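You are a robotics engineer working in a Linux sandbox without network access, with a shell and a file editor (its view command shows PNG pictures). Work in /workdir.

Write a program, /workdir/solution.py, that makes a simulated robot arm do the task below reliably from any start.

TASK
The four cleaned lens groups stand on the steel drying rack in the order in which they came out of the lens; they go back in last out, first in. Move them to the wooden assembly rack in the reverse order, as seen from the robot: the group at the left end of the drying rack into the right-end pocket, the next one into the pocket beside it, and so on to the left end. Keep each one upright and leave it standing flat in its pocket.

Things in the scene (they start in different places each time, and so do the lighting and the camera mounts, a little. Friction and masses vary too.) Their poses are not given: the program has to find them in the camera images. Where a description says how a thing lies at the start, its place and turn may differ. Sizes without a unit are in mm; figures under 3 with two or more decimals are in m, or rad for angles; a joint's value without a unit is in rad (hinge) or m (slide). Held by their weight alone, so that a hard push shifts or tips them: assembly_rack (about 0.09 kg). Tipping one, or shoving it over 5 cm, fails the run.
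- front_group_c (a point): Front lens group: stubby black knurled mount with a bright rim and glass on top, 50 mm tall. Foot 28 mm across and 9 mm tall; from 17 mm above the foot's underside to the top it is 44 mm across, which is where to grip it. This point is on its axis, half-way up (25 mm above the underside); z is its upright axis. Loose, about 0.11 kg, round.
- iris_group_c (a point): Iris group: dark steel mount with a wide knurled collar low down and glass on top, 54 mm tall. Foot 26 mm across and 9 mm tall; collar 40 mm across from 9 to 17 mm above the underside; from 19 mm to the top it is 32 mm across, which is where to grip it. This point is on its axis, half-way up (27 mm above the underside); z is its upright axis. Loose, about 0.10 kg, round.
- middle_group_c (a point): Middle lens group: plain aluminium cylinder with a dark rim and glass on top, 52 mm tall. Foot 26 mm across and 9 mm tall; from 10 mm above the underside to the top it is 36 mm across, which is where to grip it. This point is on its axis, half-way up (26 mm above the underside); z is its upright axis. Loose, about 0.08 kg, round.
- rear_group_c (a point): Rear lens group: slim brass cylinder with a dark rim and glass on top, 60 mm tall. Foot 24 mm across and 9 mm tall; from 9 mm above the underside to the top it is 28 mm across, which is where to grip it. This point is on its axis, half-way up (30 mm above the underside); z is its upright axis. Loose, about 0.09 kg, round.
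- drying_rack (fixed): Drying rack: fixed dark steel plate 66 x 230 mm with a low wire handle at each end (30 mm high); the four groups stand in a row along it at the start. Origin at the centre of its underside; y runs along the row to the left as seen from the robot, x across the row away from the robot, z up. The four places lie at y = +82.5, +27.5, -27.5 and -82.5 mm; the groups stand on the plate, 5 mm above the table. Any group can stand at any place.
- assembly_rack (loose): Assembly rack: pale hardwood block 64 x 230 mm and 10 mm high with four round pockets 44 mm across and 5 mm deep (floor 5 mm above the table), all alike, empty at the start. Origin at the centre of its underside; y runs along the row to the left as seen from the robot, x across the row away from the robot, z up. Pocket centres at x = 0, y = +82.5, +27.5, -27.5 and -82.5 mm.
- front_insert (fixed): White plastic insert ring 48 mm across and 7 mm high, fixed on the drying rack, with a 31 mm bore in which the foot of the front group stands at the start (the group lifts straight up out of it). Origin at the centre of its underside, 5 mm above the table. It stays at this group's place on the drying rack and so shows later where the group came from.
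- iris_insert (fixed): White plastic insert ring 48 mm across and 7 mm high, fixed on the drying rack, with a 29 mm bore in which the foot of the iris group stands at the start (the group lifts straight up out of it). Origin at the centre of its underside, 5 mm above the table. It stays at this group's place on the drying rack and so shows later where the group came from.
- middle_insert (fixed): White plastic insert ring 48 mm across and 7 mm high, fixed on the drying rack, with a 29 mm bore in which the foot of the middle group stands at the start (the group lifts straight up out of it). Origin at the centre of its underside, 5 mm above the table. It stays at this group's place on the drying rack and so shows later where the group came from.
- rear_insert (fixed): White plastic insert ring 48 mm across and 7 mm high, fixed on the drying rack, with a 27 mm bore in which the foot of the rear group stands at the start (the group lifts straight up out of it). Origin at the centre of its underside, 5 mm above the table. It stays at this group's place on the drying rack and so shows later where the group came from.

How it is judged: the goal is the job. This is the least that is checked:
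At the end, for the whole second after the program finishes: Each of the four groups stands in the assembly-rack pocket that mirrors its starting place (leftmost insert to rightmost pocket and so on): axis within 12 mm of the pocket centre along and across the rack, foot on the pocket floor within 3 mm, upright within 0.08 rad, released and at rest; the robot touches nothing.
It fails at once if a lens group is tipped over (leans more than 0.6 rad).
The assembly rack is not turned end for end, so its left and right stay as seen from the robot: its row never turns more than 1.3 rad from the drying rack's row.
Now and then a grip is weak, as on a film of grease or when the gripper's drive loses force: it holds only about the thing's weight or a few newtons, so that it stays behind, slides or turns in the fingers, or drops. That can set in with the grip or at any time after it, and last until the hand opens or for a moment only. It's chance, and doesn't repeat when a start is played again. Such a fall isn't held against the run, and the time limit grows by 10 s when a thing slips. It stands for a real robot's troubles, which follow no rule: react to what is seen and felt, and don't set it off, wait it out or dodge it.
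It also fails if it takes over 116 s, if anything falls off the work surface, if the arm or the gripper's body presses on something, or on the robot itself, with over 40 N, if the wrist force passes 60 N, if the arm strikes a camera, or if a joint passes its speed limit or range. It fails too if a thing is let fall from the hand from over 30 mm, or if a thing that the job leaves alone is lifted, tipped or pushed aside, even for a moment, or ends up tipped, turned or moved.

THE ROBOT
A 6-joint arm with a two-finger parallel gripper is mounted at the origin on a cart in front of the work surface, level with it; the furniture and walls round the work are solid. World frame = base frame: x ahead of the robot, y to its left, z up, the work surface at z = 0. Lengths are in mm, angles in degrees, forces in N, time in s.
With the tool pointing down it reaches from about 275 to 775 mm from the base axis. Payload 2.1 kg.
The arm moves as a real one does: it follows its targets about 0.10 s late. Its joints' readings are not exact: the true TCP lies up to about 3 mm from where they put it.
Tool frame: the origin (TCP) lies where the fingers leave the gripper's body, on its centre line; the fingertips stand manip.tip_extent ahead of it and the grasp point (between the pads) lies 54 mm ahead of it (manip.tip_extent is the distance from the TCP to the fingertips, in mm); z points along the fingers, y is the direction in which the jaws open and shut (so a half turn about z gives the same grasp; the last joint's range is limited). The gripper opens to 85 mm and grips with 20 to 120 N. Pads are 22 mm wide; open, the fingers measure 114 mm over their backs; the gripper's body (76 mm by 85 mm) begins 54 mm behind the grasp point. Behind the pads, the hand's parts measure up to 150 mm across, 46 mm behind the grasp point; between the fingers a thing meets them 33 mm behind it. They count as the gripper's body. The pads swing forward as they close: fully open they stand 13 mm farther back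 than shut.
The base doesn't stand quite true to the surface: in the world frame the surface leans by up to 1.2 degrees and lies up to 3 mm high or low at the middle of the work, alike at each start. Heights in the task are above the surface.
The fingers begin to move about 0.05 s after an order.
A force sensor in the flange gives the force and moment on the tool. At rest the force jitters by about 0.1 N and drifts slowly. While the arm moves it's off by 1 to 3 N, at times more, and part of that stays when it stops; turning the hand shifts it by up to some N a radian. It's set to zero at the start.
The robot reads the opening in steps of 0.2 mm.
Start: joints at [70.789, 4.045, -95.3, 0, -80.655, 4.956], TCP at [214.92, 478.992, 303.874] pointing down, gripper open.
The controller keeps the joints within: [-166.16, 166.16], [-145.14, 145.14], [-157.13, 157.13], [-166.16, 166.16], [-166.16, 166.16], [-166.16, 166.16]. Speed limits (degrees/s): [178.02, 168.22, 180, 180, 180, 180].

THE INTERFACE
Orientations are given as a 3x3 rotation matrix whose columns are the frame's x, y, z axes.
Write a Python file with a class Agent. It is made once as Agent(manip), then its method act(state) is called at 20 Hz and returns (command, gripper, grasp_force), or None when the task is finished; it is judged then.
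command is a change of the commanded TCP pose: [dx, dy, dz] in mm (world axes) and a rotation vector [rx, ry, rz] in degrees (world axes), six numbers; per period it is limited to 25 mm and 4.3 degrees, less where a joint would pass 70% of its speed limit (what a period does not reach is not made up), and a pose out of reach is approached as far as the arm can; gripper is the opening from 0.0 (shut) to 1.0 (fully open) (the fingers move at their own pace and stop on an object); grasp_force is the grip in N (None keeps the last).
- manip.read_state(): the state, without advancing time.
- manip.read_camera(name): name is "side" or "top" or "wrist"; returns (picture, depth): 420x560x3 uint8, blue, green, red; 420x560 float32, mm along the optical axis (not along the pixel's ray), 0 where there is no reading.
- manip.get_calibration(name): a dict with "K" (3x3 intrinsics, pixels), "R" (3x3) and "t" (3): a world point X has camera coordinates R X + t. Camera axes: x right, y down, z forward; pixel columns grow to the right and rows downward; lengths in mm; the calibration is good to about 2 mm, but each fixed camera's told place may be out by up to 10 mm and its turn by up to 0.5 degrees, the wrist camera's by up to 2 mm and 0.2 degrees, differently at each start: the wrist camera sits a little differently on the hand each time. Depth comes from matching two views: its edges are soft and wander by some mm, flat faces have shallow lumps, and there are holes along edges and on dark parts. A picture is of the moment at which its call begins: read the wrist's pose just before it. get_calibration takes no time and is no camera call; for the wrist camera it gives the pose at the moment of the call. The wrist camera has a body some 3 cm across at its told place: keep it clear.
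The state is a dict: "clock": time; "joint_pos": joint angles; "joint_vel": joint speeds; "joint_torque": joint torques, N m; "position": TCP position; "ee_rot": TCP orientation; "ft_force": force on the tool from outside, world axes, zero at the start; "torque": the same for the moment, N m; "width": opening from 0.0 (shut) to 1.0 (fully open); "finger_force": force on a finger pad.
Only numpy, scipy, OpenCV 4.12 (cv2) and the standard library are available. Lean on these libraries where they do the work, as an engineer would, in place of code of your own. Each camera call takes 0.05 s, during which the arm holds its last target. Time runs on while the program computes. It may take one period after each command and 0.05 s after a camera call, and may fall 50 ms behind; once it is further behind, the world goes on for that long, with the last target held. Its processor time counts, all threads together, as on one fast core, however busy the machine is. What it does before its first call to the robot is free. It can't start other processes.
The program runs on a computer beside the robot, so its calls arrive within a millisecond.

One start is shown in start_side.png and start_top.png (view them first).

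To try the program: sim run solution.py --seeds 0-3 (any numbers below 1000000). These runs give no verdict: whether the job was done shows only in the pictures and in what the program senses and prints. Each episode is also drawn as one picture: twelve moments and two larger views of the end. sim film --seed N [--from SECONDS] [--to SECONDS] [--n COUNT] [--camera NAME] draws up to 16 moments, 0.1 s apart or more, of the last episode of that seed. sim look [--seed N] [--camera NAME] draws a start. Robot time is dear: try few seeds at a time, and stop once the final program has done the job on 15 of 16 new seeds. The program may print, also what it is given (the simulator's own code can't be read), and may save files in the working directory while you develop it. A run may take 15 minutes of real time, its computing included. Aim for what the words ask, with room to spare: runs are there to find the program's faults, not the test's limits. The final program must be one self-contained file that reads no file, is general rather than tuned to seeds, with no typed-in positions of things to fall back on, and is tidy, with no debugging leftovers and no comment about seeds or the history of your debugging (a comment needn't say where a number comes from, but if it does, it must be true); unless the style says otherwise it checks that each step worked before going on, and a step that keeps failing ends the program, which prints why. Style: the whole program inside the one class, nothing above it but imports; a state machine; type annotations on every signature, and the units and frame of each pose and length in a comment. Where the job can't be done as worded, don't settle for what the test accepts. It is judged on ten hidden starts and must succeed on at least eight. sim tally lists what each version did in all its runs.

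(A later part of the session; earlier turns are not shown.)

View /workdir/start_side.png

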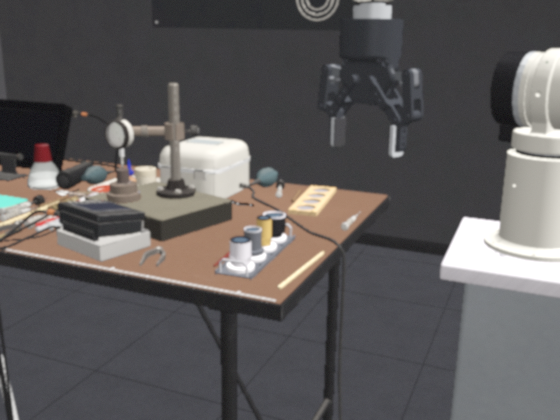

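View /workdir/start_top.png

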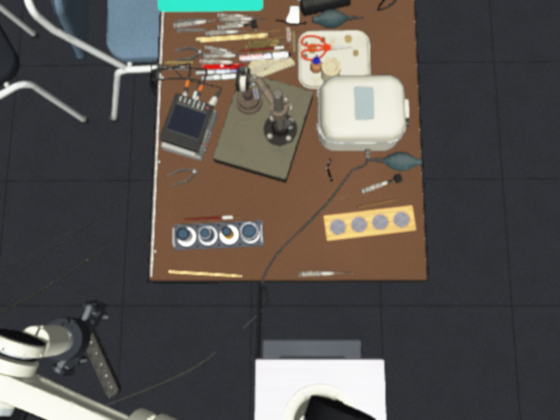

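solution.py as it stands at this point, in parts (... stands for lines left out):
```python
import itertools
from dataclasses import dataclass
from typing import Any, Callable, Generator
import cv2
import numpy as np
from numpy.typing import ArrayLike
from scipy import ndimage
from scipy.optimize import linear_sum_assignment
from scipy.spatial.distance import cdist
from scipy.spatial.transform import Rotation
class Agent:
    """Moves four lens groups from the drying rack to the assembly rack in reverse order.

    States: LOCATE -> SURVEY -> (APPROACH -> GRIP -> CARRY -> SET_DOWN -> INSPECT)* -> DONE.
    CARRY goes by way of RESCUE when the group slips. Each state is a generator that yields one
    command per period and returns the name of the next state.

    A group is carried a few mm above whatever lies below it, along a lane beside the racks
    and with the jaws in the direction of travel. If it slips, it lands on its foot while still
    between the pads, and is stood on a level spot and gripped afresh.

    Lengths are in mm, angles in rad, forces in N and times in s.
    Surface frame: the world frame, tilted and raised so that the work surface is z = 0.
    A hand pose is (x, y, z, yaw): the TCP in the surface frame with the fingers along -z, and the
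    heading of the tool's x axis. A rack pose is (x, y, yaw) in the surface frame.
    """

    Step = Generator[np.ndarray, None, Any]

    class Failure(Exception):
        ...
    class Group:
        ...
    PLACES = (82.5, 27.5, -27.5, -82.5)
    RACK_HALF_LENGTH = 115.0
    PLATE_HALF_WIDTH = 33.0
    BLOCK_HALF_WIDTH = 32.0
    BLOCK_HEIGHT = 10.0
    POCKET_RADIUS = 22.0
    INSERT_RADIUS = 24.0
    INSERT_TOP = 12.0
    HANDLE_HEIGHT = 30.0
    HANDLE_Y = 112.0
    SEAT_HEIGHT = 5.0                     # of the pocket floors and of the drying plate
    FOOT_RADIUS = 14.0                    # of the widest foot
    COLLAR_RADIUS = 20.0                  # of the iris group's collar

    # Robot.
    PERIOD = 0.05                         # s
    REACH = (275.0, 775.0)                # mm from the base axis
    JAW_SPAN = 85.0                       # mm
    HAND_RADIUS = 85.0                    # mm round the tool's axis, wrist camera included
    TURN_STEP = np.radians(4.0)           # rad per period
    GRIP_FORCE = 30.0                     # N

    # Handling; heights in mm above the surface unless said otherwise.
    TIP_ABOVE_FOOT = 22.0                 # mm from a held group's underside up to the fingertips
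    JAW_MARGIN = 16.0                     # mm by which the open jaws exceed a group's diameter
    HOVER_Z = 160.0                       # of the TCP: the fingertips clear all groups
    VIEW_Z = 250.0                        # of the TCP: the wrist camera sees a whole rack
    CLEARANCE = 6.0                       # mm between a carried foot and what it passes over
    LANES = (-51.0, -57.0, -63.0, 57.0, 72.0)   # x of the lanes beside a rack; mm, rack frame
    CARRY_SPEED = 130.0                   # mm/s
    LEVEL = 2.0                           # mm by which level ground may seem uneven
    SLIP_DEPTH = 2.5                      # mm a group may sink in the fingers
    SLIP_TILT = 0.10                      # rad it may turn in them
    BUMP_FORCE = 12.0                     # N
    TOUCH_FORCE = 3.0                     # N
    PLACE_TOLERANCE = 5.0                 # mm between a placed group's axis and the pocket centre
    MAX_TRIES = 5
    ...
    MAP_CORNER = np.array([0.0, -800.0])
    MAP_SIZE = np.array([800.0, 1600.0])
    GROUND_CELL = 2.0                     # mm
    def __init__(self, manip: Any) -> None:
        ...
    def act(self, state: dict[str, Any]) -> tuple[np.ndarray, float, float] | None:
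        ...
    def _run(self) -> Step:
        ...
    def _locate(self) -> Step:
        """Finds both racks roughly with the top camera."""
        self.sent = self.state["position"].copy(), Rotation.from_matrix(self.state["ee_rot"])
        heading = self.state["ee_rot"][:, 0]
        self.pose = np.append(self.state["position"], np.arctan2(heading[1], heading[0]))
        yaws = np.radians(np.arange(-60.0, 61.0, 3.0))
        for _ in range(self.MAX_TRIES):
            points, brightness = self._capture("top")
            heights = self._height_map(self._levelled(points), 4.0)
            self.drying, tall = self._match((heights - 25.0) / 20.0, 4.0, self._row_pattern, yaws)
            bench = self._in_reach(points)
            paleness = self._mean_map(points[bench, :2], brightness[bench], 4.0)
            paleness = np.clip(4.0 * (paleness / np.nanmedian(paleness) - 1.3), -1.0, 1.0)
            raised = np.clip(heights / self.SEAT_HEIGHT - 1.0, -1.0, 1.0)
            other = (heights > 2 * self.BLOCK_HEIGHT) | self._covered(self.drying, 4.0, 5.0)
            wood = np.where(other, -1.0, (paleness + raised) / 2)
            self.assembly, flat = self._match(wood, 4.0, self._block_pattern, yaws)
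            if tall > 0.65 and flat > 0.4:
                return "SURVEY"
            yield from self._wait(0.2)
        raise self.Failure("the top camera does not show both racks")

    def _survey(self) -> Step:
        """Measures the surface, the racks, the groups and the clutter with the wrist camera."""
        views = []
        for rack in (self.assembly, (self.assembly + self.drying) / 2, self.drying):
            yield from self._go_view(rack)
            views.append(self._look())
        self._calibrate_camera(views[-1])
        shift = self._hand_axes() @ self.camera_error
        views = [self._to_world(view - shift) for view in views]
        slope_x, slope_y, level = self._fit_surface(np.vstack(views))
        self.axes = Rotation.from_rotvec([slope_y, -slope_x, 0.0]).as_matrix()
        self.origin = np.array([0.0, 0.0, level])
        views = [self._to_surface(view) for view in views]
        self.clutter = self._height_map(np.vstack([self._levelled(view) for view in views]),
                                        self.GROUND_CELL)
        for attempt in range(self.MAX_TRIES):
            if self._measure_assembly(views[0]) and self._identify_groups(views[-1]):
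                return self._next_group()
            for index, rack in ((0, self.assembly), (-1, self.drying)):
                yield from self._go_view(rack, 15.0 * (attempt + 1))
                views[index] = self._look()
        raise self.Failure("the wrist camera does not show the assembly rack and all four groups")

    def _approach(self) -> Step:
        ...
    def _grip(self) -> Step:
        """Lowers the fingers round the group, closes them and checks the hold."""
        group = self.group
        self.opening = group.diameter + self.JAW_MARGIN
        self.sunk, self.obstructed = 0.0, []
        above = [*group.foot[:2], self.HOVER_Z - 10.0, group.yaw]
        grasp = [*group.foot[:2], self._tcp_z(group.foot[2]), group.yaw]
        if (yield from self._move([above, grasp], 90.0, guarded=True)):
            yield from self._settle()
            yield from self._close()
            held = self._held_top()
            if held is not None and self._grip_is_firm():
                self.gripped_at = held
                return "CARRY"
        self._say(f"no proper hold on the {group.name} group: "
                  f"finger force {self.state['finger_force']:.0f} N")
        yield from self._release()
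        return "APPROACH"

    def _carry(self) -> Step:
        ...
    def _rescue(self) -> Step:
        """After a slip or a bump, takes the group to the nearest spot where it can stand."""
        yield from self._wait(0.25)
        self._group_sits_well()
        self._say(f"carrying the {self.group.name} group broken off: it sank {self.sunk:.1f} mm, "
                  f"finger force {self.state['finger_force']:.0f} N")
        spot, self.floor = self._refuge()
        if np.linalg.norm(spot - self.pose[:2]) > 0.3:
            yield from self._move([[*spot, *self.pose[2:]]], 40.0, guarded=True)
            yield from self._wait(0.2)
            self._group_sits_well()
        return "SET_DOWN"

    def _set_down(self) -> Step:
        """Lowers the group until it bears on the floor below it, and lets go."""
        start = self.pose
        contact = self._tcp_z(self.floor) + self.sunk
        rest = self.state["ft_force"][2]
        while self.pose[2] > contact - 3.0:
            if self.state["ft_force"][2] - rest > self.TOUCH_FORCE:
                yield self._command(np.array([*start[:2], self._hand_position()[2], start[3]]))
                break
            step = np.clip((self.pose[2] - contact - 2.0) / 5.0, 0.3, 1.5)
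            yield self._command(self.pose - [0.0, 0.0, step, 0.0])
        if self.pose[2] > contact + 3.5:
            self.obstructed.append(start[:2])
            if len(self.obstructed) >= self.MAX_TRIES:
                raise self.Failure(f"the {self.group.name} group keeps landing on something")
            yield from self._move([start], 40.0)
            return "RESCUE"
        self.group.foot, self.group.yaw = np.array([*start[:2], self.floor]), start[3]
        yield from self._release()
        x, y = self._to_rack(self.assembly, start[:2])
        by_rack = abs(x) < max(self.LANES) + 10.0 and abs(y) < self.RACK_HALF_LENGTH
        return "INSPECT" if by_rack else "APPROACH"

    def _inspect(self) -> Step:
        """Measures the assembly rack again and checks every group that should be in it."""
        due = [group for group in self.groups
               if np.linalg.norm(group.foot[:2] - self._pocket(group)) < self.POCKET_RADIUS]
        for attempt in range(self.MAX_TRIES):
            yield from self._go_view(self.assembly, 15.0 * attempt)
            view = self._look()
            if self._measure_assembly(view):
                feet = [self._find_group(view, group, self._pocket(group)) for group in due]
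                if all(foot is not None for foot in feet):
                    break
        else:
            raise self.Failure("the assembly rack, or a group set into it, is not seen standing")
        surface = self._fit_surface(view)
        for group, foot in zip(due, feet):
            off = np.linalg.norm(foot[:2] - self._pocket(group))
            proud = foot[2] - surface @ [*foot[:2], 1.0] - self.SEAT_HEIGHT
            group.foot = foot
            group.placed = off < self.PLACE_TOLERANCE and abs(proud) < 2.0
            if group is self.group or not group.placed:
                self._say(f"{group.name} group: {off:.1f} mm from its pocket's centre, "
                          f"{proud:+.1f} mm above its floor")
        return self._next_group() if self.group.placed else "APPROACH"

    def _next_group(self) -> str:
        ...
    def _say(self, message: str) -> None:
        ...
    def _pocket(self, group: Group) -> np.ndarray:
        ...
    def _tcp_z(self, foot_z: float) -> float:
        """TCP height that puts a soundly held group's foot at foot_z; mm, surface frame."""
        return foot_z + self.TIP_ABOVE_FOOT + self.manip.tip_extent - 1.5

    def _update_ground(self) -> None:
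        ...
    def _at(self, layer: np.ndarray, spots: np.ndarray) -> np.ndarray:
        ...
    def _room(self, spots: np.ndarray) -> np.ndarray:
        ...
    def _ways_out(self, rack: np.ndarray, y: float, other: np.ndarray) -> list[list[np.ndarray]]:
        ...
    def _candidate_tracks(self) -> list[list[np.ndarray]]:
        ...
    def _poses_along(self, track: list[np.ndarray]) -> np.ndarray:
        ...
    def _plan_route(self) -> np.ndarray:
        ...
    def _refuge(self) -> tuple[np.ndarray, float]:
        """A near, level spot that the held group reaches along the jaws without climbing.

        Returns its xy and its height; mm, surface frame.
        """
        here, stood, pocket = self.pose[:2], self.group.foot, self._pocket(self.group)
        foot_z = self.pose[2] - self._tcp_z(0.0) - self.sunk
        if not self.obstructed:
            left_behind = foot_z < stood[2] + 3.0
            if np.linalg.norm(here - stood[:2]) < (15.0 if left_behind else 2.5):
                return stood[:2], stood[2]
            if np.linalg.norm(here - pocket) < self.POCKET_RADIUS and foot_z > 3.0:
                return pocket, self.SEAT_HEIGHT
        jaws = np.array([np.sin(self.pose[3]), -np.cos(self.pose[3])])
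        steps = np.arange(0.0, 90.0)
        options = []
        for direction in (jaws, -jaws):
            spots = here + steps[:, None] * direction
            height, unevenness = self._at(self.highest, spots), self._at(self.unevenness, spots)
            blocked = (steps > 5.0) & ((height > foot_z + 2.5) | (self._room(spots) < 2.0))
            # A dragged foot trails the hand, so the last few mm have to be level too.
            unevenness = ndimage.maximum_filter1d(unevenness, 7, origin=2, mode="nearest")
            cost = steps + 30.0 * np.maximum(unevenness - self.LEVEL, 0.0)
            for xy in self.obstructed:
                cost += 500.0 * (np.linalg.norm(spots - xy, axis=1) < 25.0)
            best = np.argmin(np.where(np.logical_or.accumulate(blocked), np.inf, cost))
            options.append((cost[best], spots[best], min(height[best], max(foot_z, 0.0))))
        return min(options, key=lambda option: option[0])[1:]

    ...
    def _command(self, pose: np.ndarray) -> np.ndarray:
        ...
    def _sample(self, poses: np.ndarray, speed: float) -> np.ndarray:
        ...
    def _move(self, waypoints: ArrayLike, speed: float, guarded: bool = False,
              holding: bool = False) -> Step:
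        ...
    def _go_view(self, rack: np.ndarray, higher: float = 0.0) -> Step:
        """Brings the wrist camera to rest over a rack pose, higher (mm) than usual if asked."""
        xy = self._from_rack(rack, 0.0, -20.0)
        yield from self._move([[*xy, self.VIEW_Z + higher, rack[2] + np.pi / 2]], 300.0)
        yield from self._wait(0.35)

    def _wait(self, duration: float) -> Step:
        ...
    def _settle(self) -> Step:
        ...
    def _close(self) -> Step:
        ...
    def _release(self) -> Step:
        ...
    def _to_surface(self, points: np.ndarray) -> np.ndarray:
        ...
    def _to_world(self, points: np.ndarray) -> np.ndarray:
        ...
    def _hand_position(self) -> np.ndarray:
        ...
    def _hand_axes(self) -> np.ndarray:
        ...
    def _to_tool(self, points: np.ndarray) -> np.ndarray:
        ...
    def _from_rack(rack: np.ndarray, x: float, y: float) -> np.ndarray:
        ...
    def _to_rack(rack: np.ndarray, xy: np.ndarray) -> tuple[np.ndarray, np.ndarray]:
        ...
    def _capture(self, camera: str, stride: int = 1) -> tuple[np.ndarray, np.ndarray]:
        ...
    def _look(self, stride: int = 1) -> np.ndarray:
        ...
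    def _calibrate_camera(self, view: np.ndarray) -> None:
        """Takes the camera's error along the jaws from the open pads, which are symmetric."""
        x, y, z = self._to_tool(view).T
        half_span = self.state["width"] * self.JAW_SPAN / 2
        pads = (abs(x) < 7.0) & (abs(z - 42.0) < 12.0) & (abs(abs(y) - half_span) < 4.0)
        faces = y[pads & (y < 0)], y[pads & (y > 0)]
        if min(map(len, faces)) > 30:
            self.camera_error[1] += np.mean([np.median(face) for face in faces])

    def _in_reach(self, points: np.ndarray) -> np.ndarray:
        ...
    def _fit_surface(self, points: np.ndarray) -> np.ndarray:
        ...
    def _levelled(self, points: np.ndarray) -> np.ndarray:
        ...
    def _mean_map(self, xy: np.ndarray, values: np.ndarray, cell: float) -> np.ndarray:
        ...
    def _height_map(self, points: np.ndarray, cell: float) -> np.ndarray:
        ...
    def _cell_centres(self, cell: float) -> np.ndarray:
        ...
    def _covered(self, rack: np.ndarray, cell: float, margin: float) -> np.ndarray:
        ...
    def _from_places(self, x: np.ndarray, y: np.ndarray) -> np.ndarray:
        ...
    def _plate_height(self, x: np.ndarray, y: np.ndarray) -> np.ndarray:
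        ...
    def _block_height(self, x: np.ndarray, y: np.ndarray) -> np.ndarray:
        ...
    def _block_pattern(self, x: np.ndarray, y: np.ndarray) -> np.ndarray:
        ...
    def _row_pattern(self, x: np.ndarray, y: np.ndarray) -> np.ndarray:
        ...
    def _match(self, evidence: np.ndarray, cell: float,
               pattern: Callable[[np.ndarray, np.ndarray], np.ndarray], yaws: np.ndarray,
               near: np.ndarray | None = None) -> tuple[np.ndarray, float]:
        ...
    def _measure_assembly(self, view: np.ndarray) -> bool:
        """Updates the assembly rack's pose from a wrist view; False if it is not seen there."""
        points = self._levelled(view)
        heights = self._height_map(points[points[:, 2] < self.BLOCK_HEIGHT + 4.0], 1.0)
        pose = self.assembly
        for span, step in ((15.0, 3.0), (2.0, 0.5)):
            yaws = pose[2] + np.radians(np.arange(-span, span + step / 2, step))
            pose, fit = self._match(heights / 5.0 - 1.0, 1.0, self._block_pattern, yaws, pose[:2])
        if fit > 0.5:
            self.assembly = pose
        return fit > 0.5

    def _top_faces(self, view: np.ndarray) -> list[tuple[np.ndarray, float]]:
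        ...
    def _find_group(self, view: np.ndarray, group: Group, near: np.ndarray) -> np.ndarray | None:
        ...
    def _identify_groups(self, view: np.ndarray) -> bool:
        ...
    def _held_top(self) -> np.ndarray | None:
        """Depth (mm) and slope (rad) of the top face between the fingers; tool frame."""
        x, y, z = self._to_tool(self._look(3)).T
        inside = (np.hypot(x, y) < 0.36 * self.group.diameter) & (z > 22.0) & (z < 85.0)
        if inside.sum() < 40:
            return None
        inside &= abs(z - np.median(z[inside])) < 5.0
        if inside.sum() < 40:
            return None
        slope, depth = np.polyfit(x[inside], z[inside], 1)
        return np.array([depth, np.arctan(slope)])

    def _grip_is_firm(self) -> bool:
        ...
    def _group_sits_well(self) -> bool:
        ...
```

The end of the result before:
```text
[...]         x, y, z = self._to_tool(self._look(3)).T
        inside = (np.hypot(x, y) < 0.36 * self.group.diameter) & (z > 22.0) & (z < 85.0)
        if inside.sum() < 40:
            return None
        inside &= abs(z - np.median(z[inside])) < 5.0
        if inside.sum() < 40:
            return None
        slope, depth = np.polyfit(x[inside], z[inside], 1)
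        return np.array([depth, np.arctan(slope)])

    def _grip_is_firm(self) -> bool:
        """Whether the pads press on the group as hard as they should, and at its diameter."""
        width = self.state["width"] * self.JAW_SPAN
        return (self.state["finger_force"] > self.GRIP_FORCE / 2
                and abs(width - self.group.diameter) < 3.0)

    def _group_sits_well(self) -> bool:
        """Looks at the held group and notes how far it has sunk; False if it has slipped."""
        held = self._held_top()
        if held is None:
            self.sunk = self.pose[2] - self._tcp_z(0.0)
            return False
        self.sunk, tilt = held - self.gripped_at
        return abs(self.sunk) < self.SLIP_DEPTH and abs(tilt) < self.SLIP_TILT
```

```bash
cd /workdir; python3 - <<'E'
s=open('solution.py').read()
def rep(a,b):
    global s
    assert s.count(a)==1,a
    s=s.replace(a,b)
rep('''    and with the jaws in the direction of travel. If it slips, it lands on its foot while still
    between the pads, and is stood on a level spot and gripped afresh.
''','''    and with the jaws in the direction of travel, so that after a slip it is still between the
    pads. It is then stood on a level spot and gripped afresh.
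''')
rep("    Lengths are in mm, angles in rad, forces in N and times in s.\n","    Lengths are in mm, angles in rad, forces in N and times in s, unless a comment says otherwise.\n")
rep('''        yaws = np.radians(np.arange(-60.0, 61.0, 3.0))
''','''        yaws = np.radians(np.arange(-60.0, 61.0, 3.0))   # of a rack; surface frame
        cell = 4.0                                       # mm
''')
rep("self._levelled(points), 4.0)","self._levelled(points), cell)")
rep("/ 20.0, 4.0, self._row","/ 20.0, cell, self._row")
rep("brightness[bench], 4.0)","brightness[bench], cell)")
rep("self._covered(self.drying, 4.0, 5.0)","self._covered(self.drying, cell, 5.0)")
rep("self._match(wood, 4.0,","self._match(wood, cell,")
rep('''self._identify_groups(views[-1]):
''','''self._identify_groups(views[-1]):
                row = sorted(self.groups, key=lambda group: group.place)
                self._say("drying rack, left to right: " + ", ".join(group.name for group in row))
''')
rep('''        above = [*group.foot[:2], self.HOVER_Z - 10.0, group.yaw]
        grasp = [*group.foot[:2], self._tcp_z(group.foot[2]), group.yaw]
''','''        above = [*group.foot[:2], self.HOVER_Z - 10.0, group.yaw]          # hand pose
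        grasp = [*group.foot[:2], self._tcp_z(group.foot[2]), group.yaw]   # hand pose
''')
rep('''f"carrying the {self.group.name} group broken off: it sank {self.sunk:.1f} mm, "''','''f"slip or bump with the {self.group.name} group: it sank {self.sunk:.1f} mm, "''')
rep('''        contact = self._tcp_z(self.floor) + self.sunk
''','''        contact = self._tcp_z(self.floor) + self.sunk   # expected TCP height; mm, surface frame
''')
rep("/ 5.0, 0.3, 1.5)\n","/ 5.0, 0.3, 1.5)   # mm per period\n")
rep('''        surface = self._fit_surface(view)
        for group, foot in zip(due, feet):
''','''        surface = self._fit_surface(view)
        for group, foot in zip(due, feet):
            # Errors along the surface and in height; mm.
''')
rep("abs(proud) < 2.0","abs(proud) < 2.5")
rep("self.manip.tip_extent - 1.5\n","self.manip.tip_extent - self.PAD_SETBACK\n")
rep("    HAND_RADIUS =","    PAD_SETBACK = 1.5                     # mm the pads stand farther back on a group than shut\n    HAND_RADIUS =")
rep("        foot_z = self.pose[2] - self._tcp_z(0.0) - self.sunk\n","        foot_z = self.pose[2] - self._tcp_z(0.0) - self.sunk   # mm, surface frame\n")
rep("        steps = np.arange(0.0, 90.0)\n","        steps = np.arange(0.0, 90.0)   # mm along the jaws\n")
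rep("        ramp = 3\n","        ramp = 3   # periods\n")
rep("        xy = self._from_rack(rack, 0.0, -20.0)\n","        xy = self._from_rack(rack, 0.0, -20.0)   # of the TCP; mm, surface frame\n")
rep("        x, y, z = self._to_tool(view).T\n","        x, y, z = self._to_tool(view).T   # mm, tool frame\n")
rep("        x, y, z = self._to_tool(self._look(3)).T\n","        x, y, z = self._to_tool(self._look(3)).T   # mm, tool frame\n")
rep("((15.0, 3.0), (2.0, 0.5)):\n","((15.0, 3.0), (2.0, 0.5)):   # degrees\n")
open('solution.py','w').write(s)
E
awk 'length>100{print FILENAME": "FNR}' solution.py; sim run solution.py --seeds 100-103
```

```text
seed 100: ran (89.78 s, 0.72 s of it while the program computed)
  peaks (forces smoothed over 0.04 s; joint_speed as a share of its limit): {'wrist_N': 12.05, 'joint_speed': 0.37}
  printed:
       6.0 s  drying rack, left to right: middle, front, iris, rear
       9.3 s  no proper hold on the middle group: finger force 15 N
      30.3 s  middle group: 0.8 mm from its pocket's centre, -0.8 mm above its floor
      50.9 s  front group: 0.2 mm from its pocket's centre, -0.8 mm above its floor
      70.3 s  iris group: 0.9 mm from its pocket's centre, -0.6 mm above its floor
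      88.3 s  rear group: 1.8 mm from its pocket's centre, -0.7 mm above its floor
      88.3 s  done: all four groups stand in their pockets
seed 101: ran (85.58 s, 0.73 s of it while the program computed)
  peaks (forces smoothed over 0.04 s; joint_speed as a share of its limit): {'wrist_N': 8.99, 'joint_speed': 0.37}
  printed:
       4.9 s  drying rack, left to right: rear, iris, middle, front
      21.1 s  rear group: 0.2 mm from its pocket's centre, -0.6 mm above its floor
      39.0 s  iris group: 0.2 mm from its pocket's centre, -0.5 mm above its floor
      58.5 s  middle group: 0.7 mm from its pocket's centre, -0.7 mm above its floor
      63.1 s  no proper hold on the front group: finger force 5 N
      84.1 s  front group: 1.9 mm from its pocket's centre, -0.6 mm above its floor
      84.1 s  done: all four groups stand in their pockets
seed 102: ran (85.7 s, 0.6 s of it while the program computed)
  peaks (forces smoothed over 0.04 s; joint_speed as a share of its limit): {'wrist_N': 12.43, 'joint_speed': 0.37}
  printed:
       6.0 s  drying rack, left to right: front, iris, rear, middle
      26.4 s  front group: 0.6 mm from its pocket's centre, -0.7 mm above its floor
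      47.1 s  iris group: 0.5 mm from its pocket's centre, -0.6 mm above its floor
      66.2 s  rear group: 0.4 mm from its pocket's centre, -0.7 mm above its floor
      84.3 s  middle group: 0.7 mm from its pocket's centre, -0.6 mm above its floor
      84.3 s  done: all four groups stand in their pockets
seed 103: ran (88.61 s, 0.91 s of it while the program computed)
  peaks (forces smoothed over 0.04 s; joint_speed as a share of its limit): {'wrist_N': 7.62, 'joint_speed': 0.37}
  printed:
       5.0 s  drying rack, left to right: front, rear, iris, middle
      23.5 s  front group: 0.8 mm from its pocket's centre, -0.8 mm above its floor
      43.2 s  rear group: 0.6 mm from its pocket's centre, -0.6 mm above its floor
      64.4 s  iris group: 0.6 mm from its pocket's centre, -0.8 mm above its floor
      87.2 s  middle group: 1.4 mm from its pocket's centre, -0.6 mm above its floor
      87.2 s  done: all four groups stand in their pockets
seed 100 drawn, picture: /workdir/pics/film_23_100.png
seed 101 drawn, picture: /workdir/pics/film_23_101.png
seed 102 drawn, picture: /workdir/pics/film_23_102.png
seed 103 drawn, picture: /workdir/pics/film_23_103.png
4 run
```

View /workdir/pics/film_23_100.png

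```bash
cd /workdir; sim run solution.py --seeds 104-107; sim run solution.py --seeds 108-111
```

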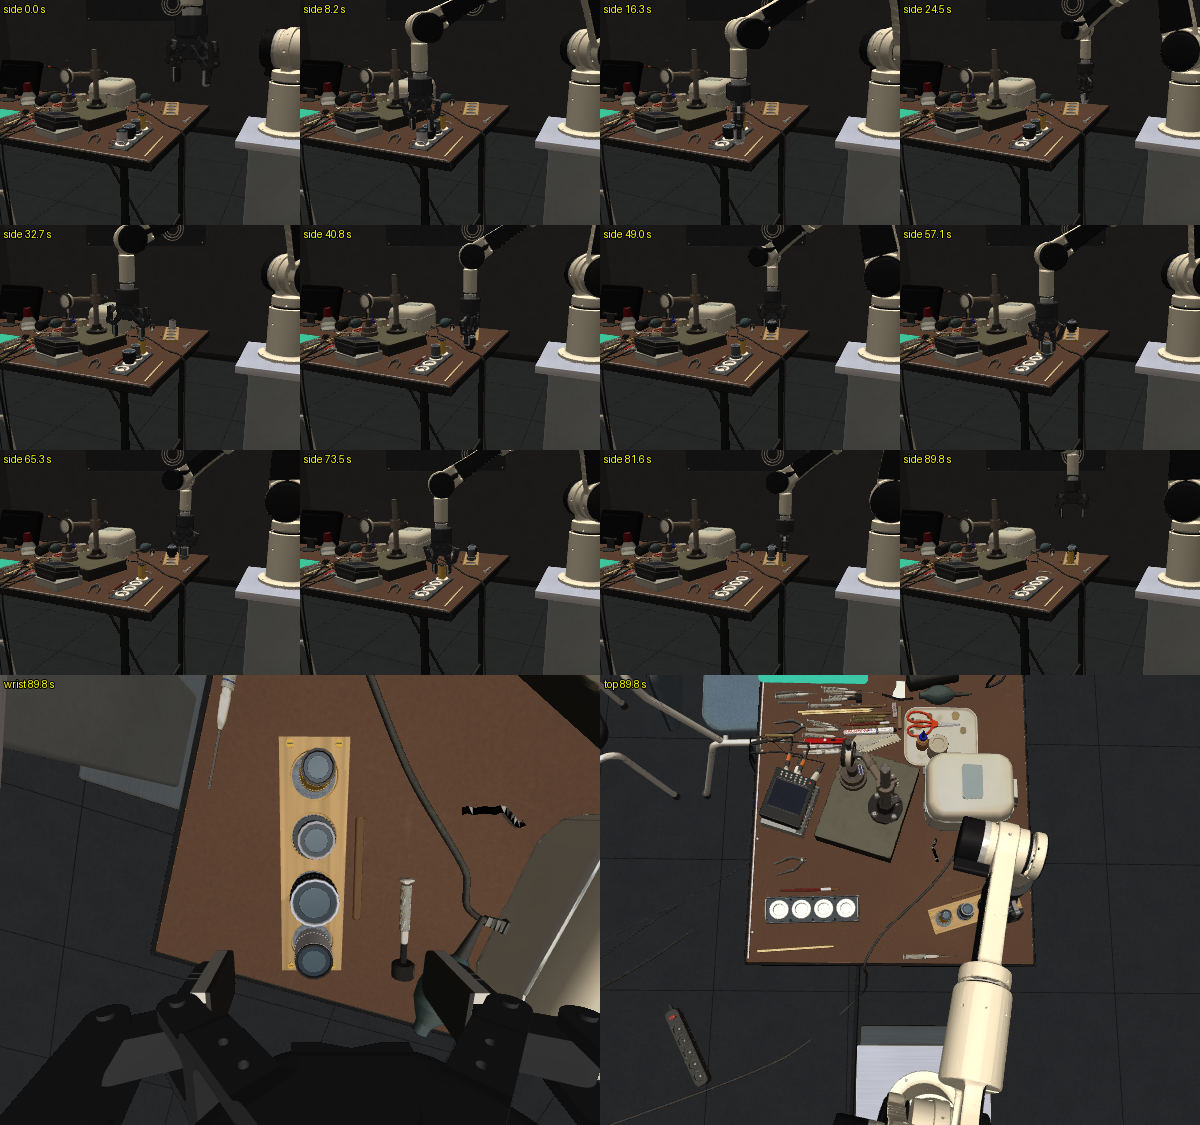

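```text
seed 104: ran (90.2 s, 0.7 s of it while the program computed)
  peaks (forces smoothed over 0.04 s; joint_speed as a share of its limit): {'wrist_N': 10.52, 'joint_speed': 0.37}
  printed:
       5.9 s  drying rack, left to right: iris, front, middle, rear
      25.8 s  iris group: 0.5 mm from its pocket's centre, -0.7 mm above its floor
      45.7 s  front group: 0.4 mm from its pocket's centre, -0.7 mm above its floor
      64.2 s  middle group: 0.2 mm from its pocket's centre, -0.6 mm above its floor
      68.4 s  no proper hold on the rear group: finger force 14 N
      72.1 s  no proper hold on the rear group: finger force 8 N
      88.8 s  rear group: 1.5 mm from its pocket's centre, -0.5 mm above its floor
      88.8 s  done: all four groups stand in their pockets
seed 105: ran (85.96 s, 0.71 s of it while the program computed)
  peaks (forces smoothed over 0.04 s; joint_speed as a share of its limit): {'wrist_N': 12.31, 'joint_speed': 0.37}
  printed:
       5.9 s  drying rack, left to right: rear, front, middle, iris
      26.6 s  rear group: 0.9 mm from its pocket's centre, -0.7 mm above its floor
      47.6 s  front group: 0.6 mm from its pocket's centre, -0.8 mm above its floor
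      66.6 s  middle group: 1.3 mm from its pocket's centre, -0.7 mm above its floor
      84.5 s  iris group: 0.6 mm from its pocket's centre, -0.7 mm above its floor
      84.5 s  done: all four groups stand in their pockets
seed 106: ran (86.84 s, 0.74 s of it while the program computed)
  peaks (forces smoothed over 0.04 s; joint_speed as a share of its limit): {'wrist_N': 9.96, 'joint_speed': 0.37}
  printed:
       4.9 s  drying rack, left to right: iris, front, rear, middle
      21.6 s  iris group: 1.2 mm from its pocket's centre, -0.6 mm above its floor
      40.2 s  front group: 0.2 mm from its pocket's centre, -0.6 mm above its floor
      44.0 s  no proper hold on the rear group: finger force 3 N
      63.5 s  rear group: 0.2 mm from its pocket's centre, -0.5 mm above its floor
      85.4 s  middle group: 1.4 mm from its pocket's centre, -0.5 mm above its floor
      85.4 s  done: all four groups stand in their pockets
seed 107: ran (100.75 s, 0.75 s of it while the program computed)
  peaks (forces smoothed over 0.04 s; joint_speed as a share of its limit): {'wrist_N': 10.72, 'joint_speed': 0.37}
  printed:
       6.1 s  drying rack, left to right: middle, rear, iris, front
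      28.4 s  middle group: 0.5 mm from its pocket's centre, -0.9 mm above its floor
      36.2 s  slip or bump with the rear group: it sank 4.0 mm, finger force 34 N
      41.4 s  no proper hold on the rear group: finger force 5 N
      60.1 s  rear group: 0.6 mm from its pocket's centre, -0.7 mm above its floor
      80.2 s  iris group: 0.6 mm from its pocket's centre, -0.7 mm above its floor
      99.3 s  front group: 0.5 mm from its pocket's centre, -0.7 mm above its floor
      99.3 s  done: all four groups stand in their pockets
seed 104 drawn, picture: /workdir/pics/film_27_104.png
seed 105 drawn, picture: /workdir/pics/film_27_105.png
seed 106 drawn, picture: /workdir/pics/film_27_106.png
seed 107 drawn, picture: /workdir/pics/film_27_107.png
4 run
seed 108: ran (89.83 s, 0.78 s of it while the program computed)
  peaks (forces smoothed over 0.04 s; joint_speed as a share of its limit): {'wrist_N': 10.78, 'joint_speed': 0.37}
  printed:
       6.3 s  drying rack, left to right: front, rear, middle, iris
      28.1 s  front group: 1.0 mm from its pocket's centre, -0.7 mm above its floor
      50.1 s  rear group: 0.5 mm from its pocket's centre, -0.6 mm above its floor
      70.6 s  middle group: 0.1 mm from its pocket's centre, -0.6 mm above its floor
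      88.4 s  iris group: 0.5 mm from its pocket's centre, -0.6 mm above its floor
      88.4 s  done: all four groups stand in their pockets
seed 109: ran (85.99 s, 0.74 s of it while the program computed)
  peaks (forces smoothed over 0.04 s; joint_speed as a share of its limit): {'wrist_N': 10.03, 'joint_speed': 0.37}
  printed:
       4.9 s  drying rack, left to right: middle, iris, front, rear
      23.0 s  middle group: 0.9 mm from its pocket's centre, -0.7 mm above its floor
      41.7 s  iris group: 0.4 mm from its pocket's centre, -0.9 mm above its floor
      62.3 s  front group: 1.0 mm from its pocket's centre, -0.9 mm above its floor
      84.5 s  rear group: 1.8 mm from its pocket's centre, -0.6 mm above its floor
      84.5 s  done: all four groups stand in their pockets
seed 110: ran (86.96 s, 0.76 s of it while the program computed)
  peaks (forces smoothed over 0.04 s; joint_speed as a share of its limit): {'wrist_N': 10.46, 'joint_speed': 0.37}
  printed:
       4.7 s  drying rack, left to right: front, iris, middle, rear
       8.4 s  slip or bump with the front group: it sank -0.0 mm, finger force 14 N
      24.3 s  front group: 1.9 mm from its pocket's centre, -0.7 mm above its floor
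      40.6 s  iris group: 0.2 mm from its pocket's centre, -0.5 mm above its floor
      59.4 s  middle group: 0.7 mm from its pocket's centre, -0.6 mm above its floor
      65.0 s  slip or bump with the rear group: it sank 9.2 mm, finger force 8 N
      85.5 s  rear group: 0.8 mm from its pocket's centre, -0.4 mm above its floor
      85.5 s  done: all four groups stand in their pockets
seed 111: ran (87.22 s, 0.77 s of it while the program computed)
  peaks (forces smoothed over 0.04 s; joint_speed as a share of its limit): {'wrist_N': 9.47, 'joint_speed': 0.37}
  printed:
       6.0 s  drying rack, left to right: middle, iris, rear, front
      27.3 s  middle group: 0.7 mm from its pocket's centre, -0.7 mm above its floor
      48.5 s  iris group: 0.0 mm from its pocket's centre, -0.6 mm above its floor
      67.6 s  rear group: 0.3 mm from its pocket's centre, -0.6 mm above its floor
      85.8 s  front group: 0.1 mm from its pocket's centre, -0.6 mm above its floor
      85.8 s  done: all four groups stand in their pockets
seed 108 drawn, picture: /workdir/pics/film_31_108.png
seed 109 drawn, picture: /workdir/pics/film_31_109.png
seed 110 drawn, picture: /workdir/pics/film_31_110.png
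seed 111 drawn, picture: /workdir/pics/film_31_111.png
4 run
```

```bash
cd /workdir; sim run solution.py --seeds 112-115; python3 - <<'E'
import cv2,glob,numpy as np
T=[]
for s in range(100,116):
    im=cv2.imread(glob.glob(f'pics/film_*_{s}.png')[0]); c=cv2.resize(im[705:1015,255:375],None,fx=1.6,fy=1.6,interpolation=cv2.INTER_CUBIC)
    cv2.putText(c,str(s),(2,20),0,.7,(0,255,255),2); T.append(c)
cv2.imwrite('m.png',np.vstack([np.hstack(T[:8]),np.hstack(T[8:])]))
E
sim tally
```

View /workdir/m.png

```text
seed 112: ran (86.73 s, 0.83 s of it while the program computed)
  peaks (forces smoothed over 0.04 s; joint_speed as a share of its limit): {'wrist_N': 11.69, 'joint_speed': 0.37}
  printed:
       6.0 s  drying rack, left to right: middle, rear, front, iris
      26.4 s  middle group: 0.9 mm from its pocket's centre, -0.9 mm above its floor
      47.0 s  rear group: 0.4 mm from its pocket's centre, -0.7 mm above its floor
      67.1 s  front group: 0.2 mm from its pocket's centre, -0.8 mm above its floor
      85.3 s  iris group: 0.9 mm from its pocket's centre, -0.7 mm above its floor
      85.3 s  done: all four groups stand in their pockets
seed 113: ran (84.98 s, 0.72 s of it while the program computed)
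  peaks (forces smoothed over 0.04 s; joint_speed as a share of its limit): {'wrist_N': 10.77, 'joint_speed': 0.37}
  printed:
       5.8 s  drying rack, left to right: iris, middle, rear, front
       9.1 s  no proper hold on the iris group: finger force 14 N
      29.1 s  iris group: 0.2 mm from its pocket's centre, -0.4 mm above its floor
      48.7 s  middle group: 1.3 mm from its pocket's centre, -0.6 mm above its floor
      66.7 s  rear group: 1.0 mm from its pocket's centre, -0.5 mm above its floor
      83.5 s  front group: 1.2 mm from its pocket's centre, -0.6 mm above its floor
      83.5 s  done: all four groups stand in their pockets
seed 114: ran (86.84 s, 0.74 s of it while the program computed)
  peaks (forces smoothed over 0.04 s; joint_speed as a share of its limit): {'wrist_N': 8.34, 'joint_speed': 0.37}
  printed:
       4.9 s  drying rack, left to right: middle, iris, rear, front
      23.0 s  middle group: 1.0 mm from its pocket's centre, -0.9 mm above its floor
      42.2 s  iris group: 0.4 mm from its pocket's centre, -0.8 mm above its floor
      63.1 s  rear group: 0.4 mm from its pocket's centre, -0.7 mm above its floor
      85.4 s  front group: 0.7 mm from its pocket's centre, -0.7 mm above its floor
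      85.4 s  done: all four groups stand in their pockets
seed 115: ran (81.7 s, 0.8 s of it while the program computed)
  peaks (forces smoothed over 0.04 s; joint_speed as a share of its limit): {'wrist_N': 8.43, 'joint_speed': 0.37}
  printed:
       4.8 s  drying rack, left to right: rear, iris, front, middle
      22.2 s  rear group: 1.3 mm from its pocket's centre, -0.6 mm above its floor
      39.7 s  iris group: 0.8 mm from its pocket's centre, -0.5 mm above its floor
      59.6 s  front group: 0.6 mm from its pocket's centre, -0.8 mm above its floor
      80.2 s  middle group: 1.1 mm from its pocket's centre, -0.6 mm above its floor
      80.2 s  done: all four groups stand in their pockets
seed 112 drawn, picture: /workdir/pics/film_35_112.png
seed 113 drawn, picture: /workdir/pics/film_35_113.png
seed 114 drawn, picture: /workdir/pics/film_35_114.png
seed 115 drawn, picture: /workdir/pics/film_35_115.png
4 run
version 1, probe0.py: 1 runs, on seeds 1; peak wrist force 0 N, highest fall 0 mm, largest shift of a thing to be left alone 0 mm
version 2, probe1.py: 1 runs, on seeds 1; peak wrist force 2 N, highest fall 0 mm, largest shift of a thing to be left alone 0 mm
version 3, dbg.py: 1 runs, on seeds 1; peak wrist force 47 N, highest fall 557 mm, largest shift of a thing to be left alone 4 mm
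version 4, dbg.py: 1 runs, on seeds 1; peak wrist force 8 N, highest fall 0 mm, largest shift of a thing to be left alone 0 mm
version 5, dbg.py: 4 runs, on seeds 2-5; peak wrist force 12 N, highest fall 0 mm, largest shift of a thing to be left alone 0 mm
version 6, inj.py: 3 runs, on seeds 6-8; peak wrist force 12 N, highest fall 11 mm, largest shift of a thing to be left alone 19 mm
version 7, inj.py: 3 runs, on seeds 6-7,9; peak wrist force 19 N, highest fall 5 mm, largest shift of a thing to be left alone 22 mm
version 8, inj.py: 3 runs, on seeds 7,9-10; peak wrist force 13 N, highest fall 4 mm, largest shift of a thing to be left alone 19 mm
version 9, inj.py: 2 runs, on seeds 11-12; peak wrist force 20 N, highest fall 8 mm, largest shift of a thing to be left alone 26 mm
version 10, solution.py as it stands: 16 runs, on seeds 100-115; peak wrist force 12 N, highest fall 0 mm, largest shift of a thing to be left alone 0 mm
```

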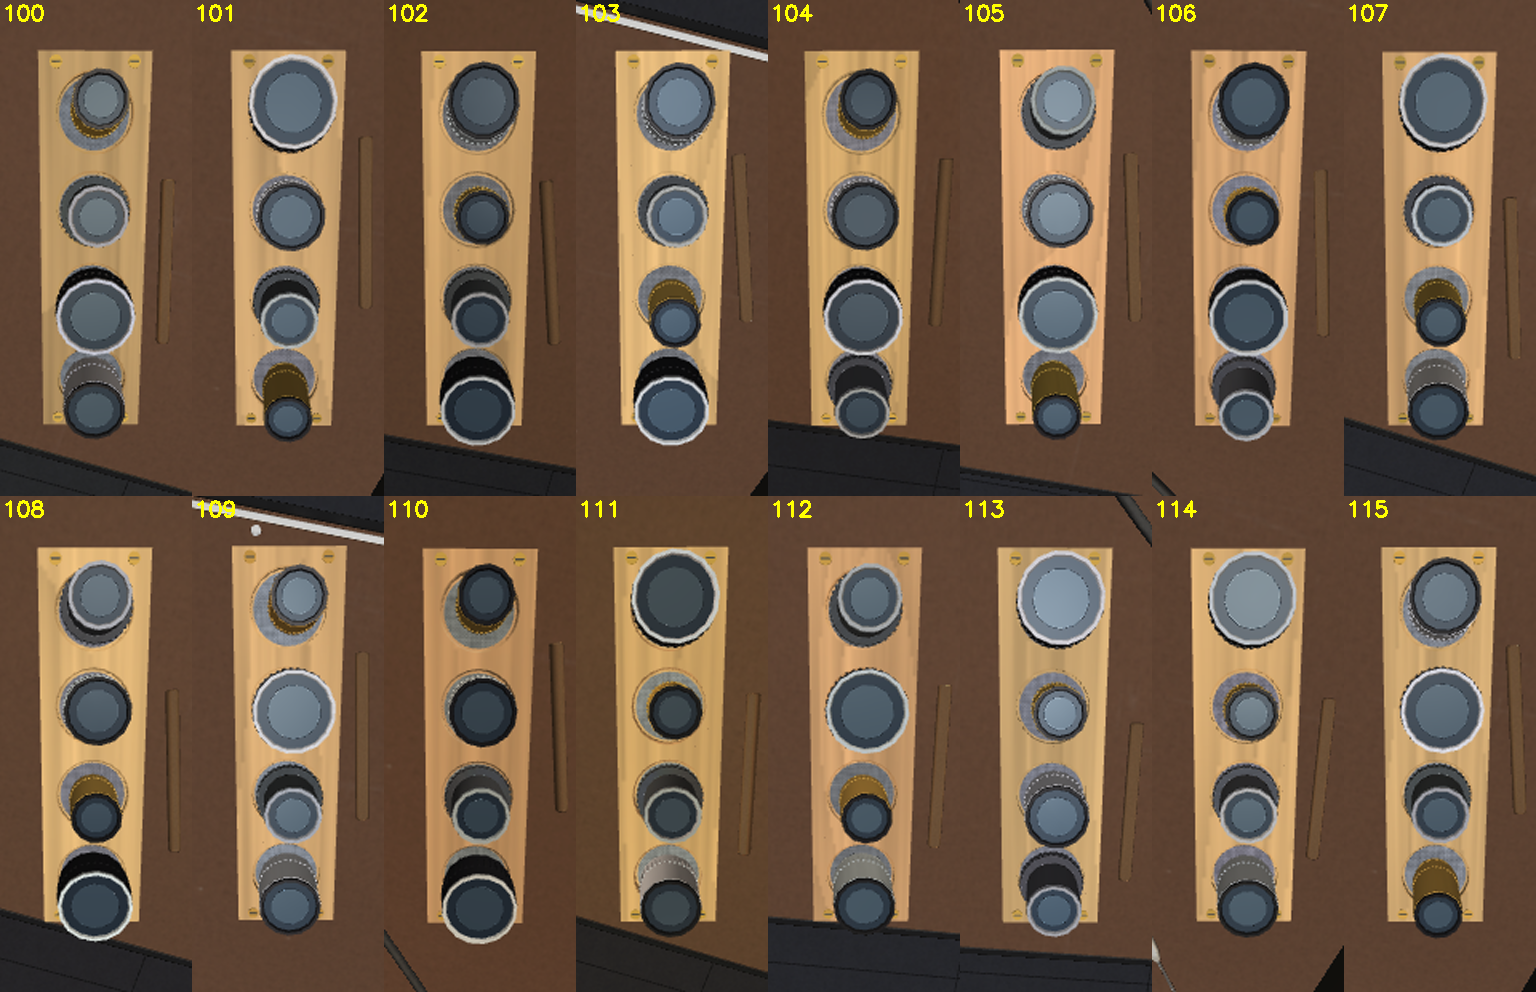

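```bash
cd /workdir; for s in 7 11 12; do sim film --seed $s --from 0 --to 116 --n 2 --camera top; done; python3 - <<'E'
import cv2,glob,os,numpy as np
fs=sorted(glob.glob('pics/part_*'),key=os.path.getmtime)[-3:]
ims=[cv2.imread(f) for f in fs]; print(fs,[i.shape for i in ims])
E
python3 - <<'E'
import cv2,pickle,numpy as np
rows=[]
for tag,f in (('216186037','pics/film_17_7.png'),('216449381','pics/film_19_12.png')):
    a=pickle.load(open(f'd/{tag}.pkl','rb'))[0][3]; b=cv2.imread(f)[675:,600:]
    rows.append(np.hstack([cv2.resize(a[140:300,130:440],None,fx=2.4,fy=2.4),cv2.resize(cv2.resize(b,(560,420))[140:300,130:440],None,fx=2.4,fy=2.4)]))
cv2.imwrite('m.png',np.vstack(rows))
E
```

View /workdir/m.png

```text
picture: /workdir/pics/part_7_7.png
picture: /workdir/pics/part_8_11.png
picture: /workdir/pics/part_9_12.png
['pics/part_7_7.png', 'pics/part_8_11.png', 'pics/part_9_12.png'] [(450, 1200, 3), (450, 1200, 3), (450, 1200, 3)]
```

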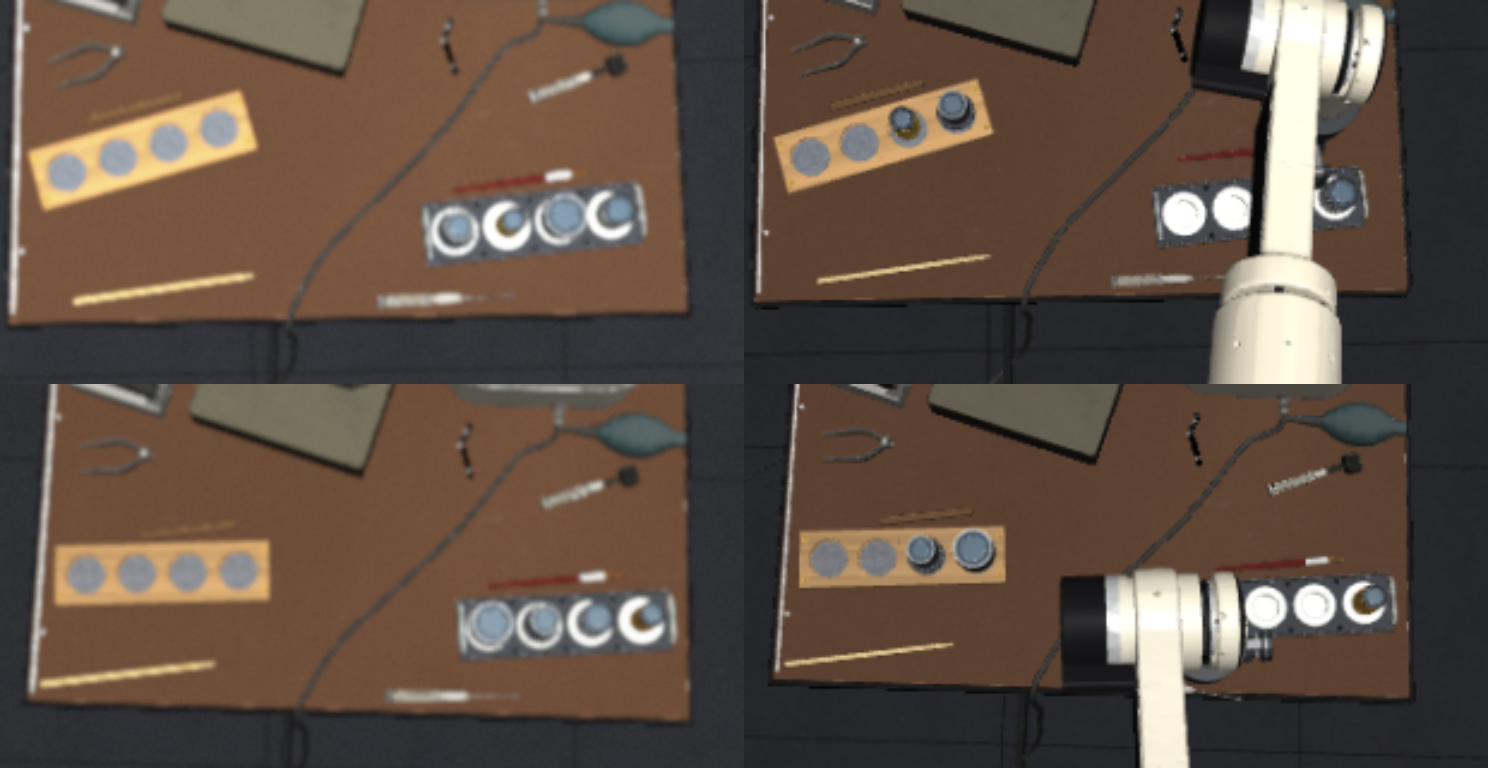

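```bash
cd /workdir; rm -rf d __pycache__ probe0.py probe1.py an.py show.py lg.py off.py off2.py dbg.py dbg_tail.py inj.py inj_tail.py m.png m1.png m2.png; ls; sim tally | tail -1
```

```text
pics
solution.py
start_side.png
start_top.png
version 10, solution.py as it stands: 16 runs, on seeds 100-115; peak wrist force 12 N, highest fall 0 mm, largest shift of a thing to be left alone 0 mm
```

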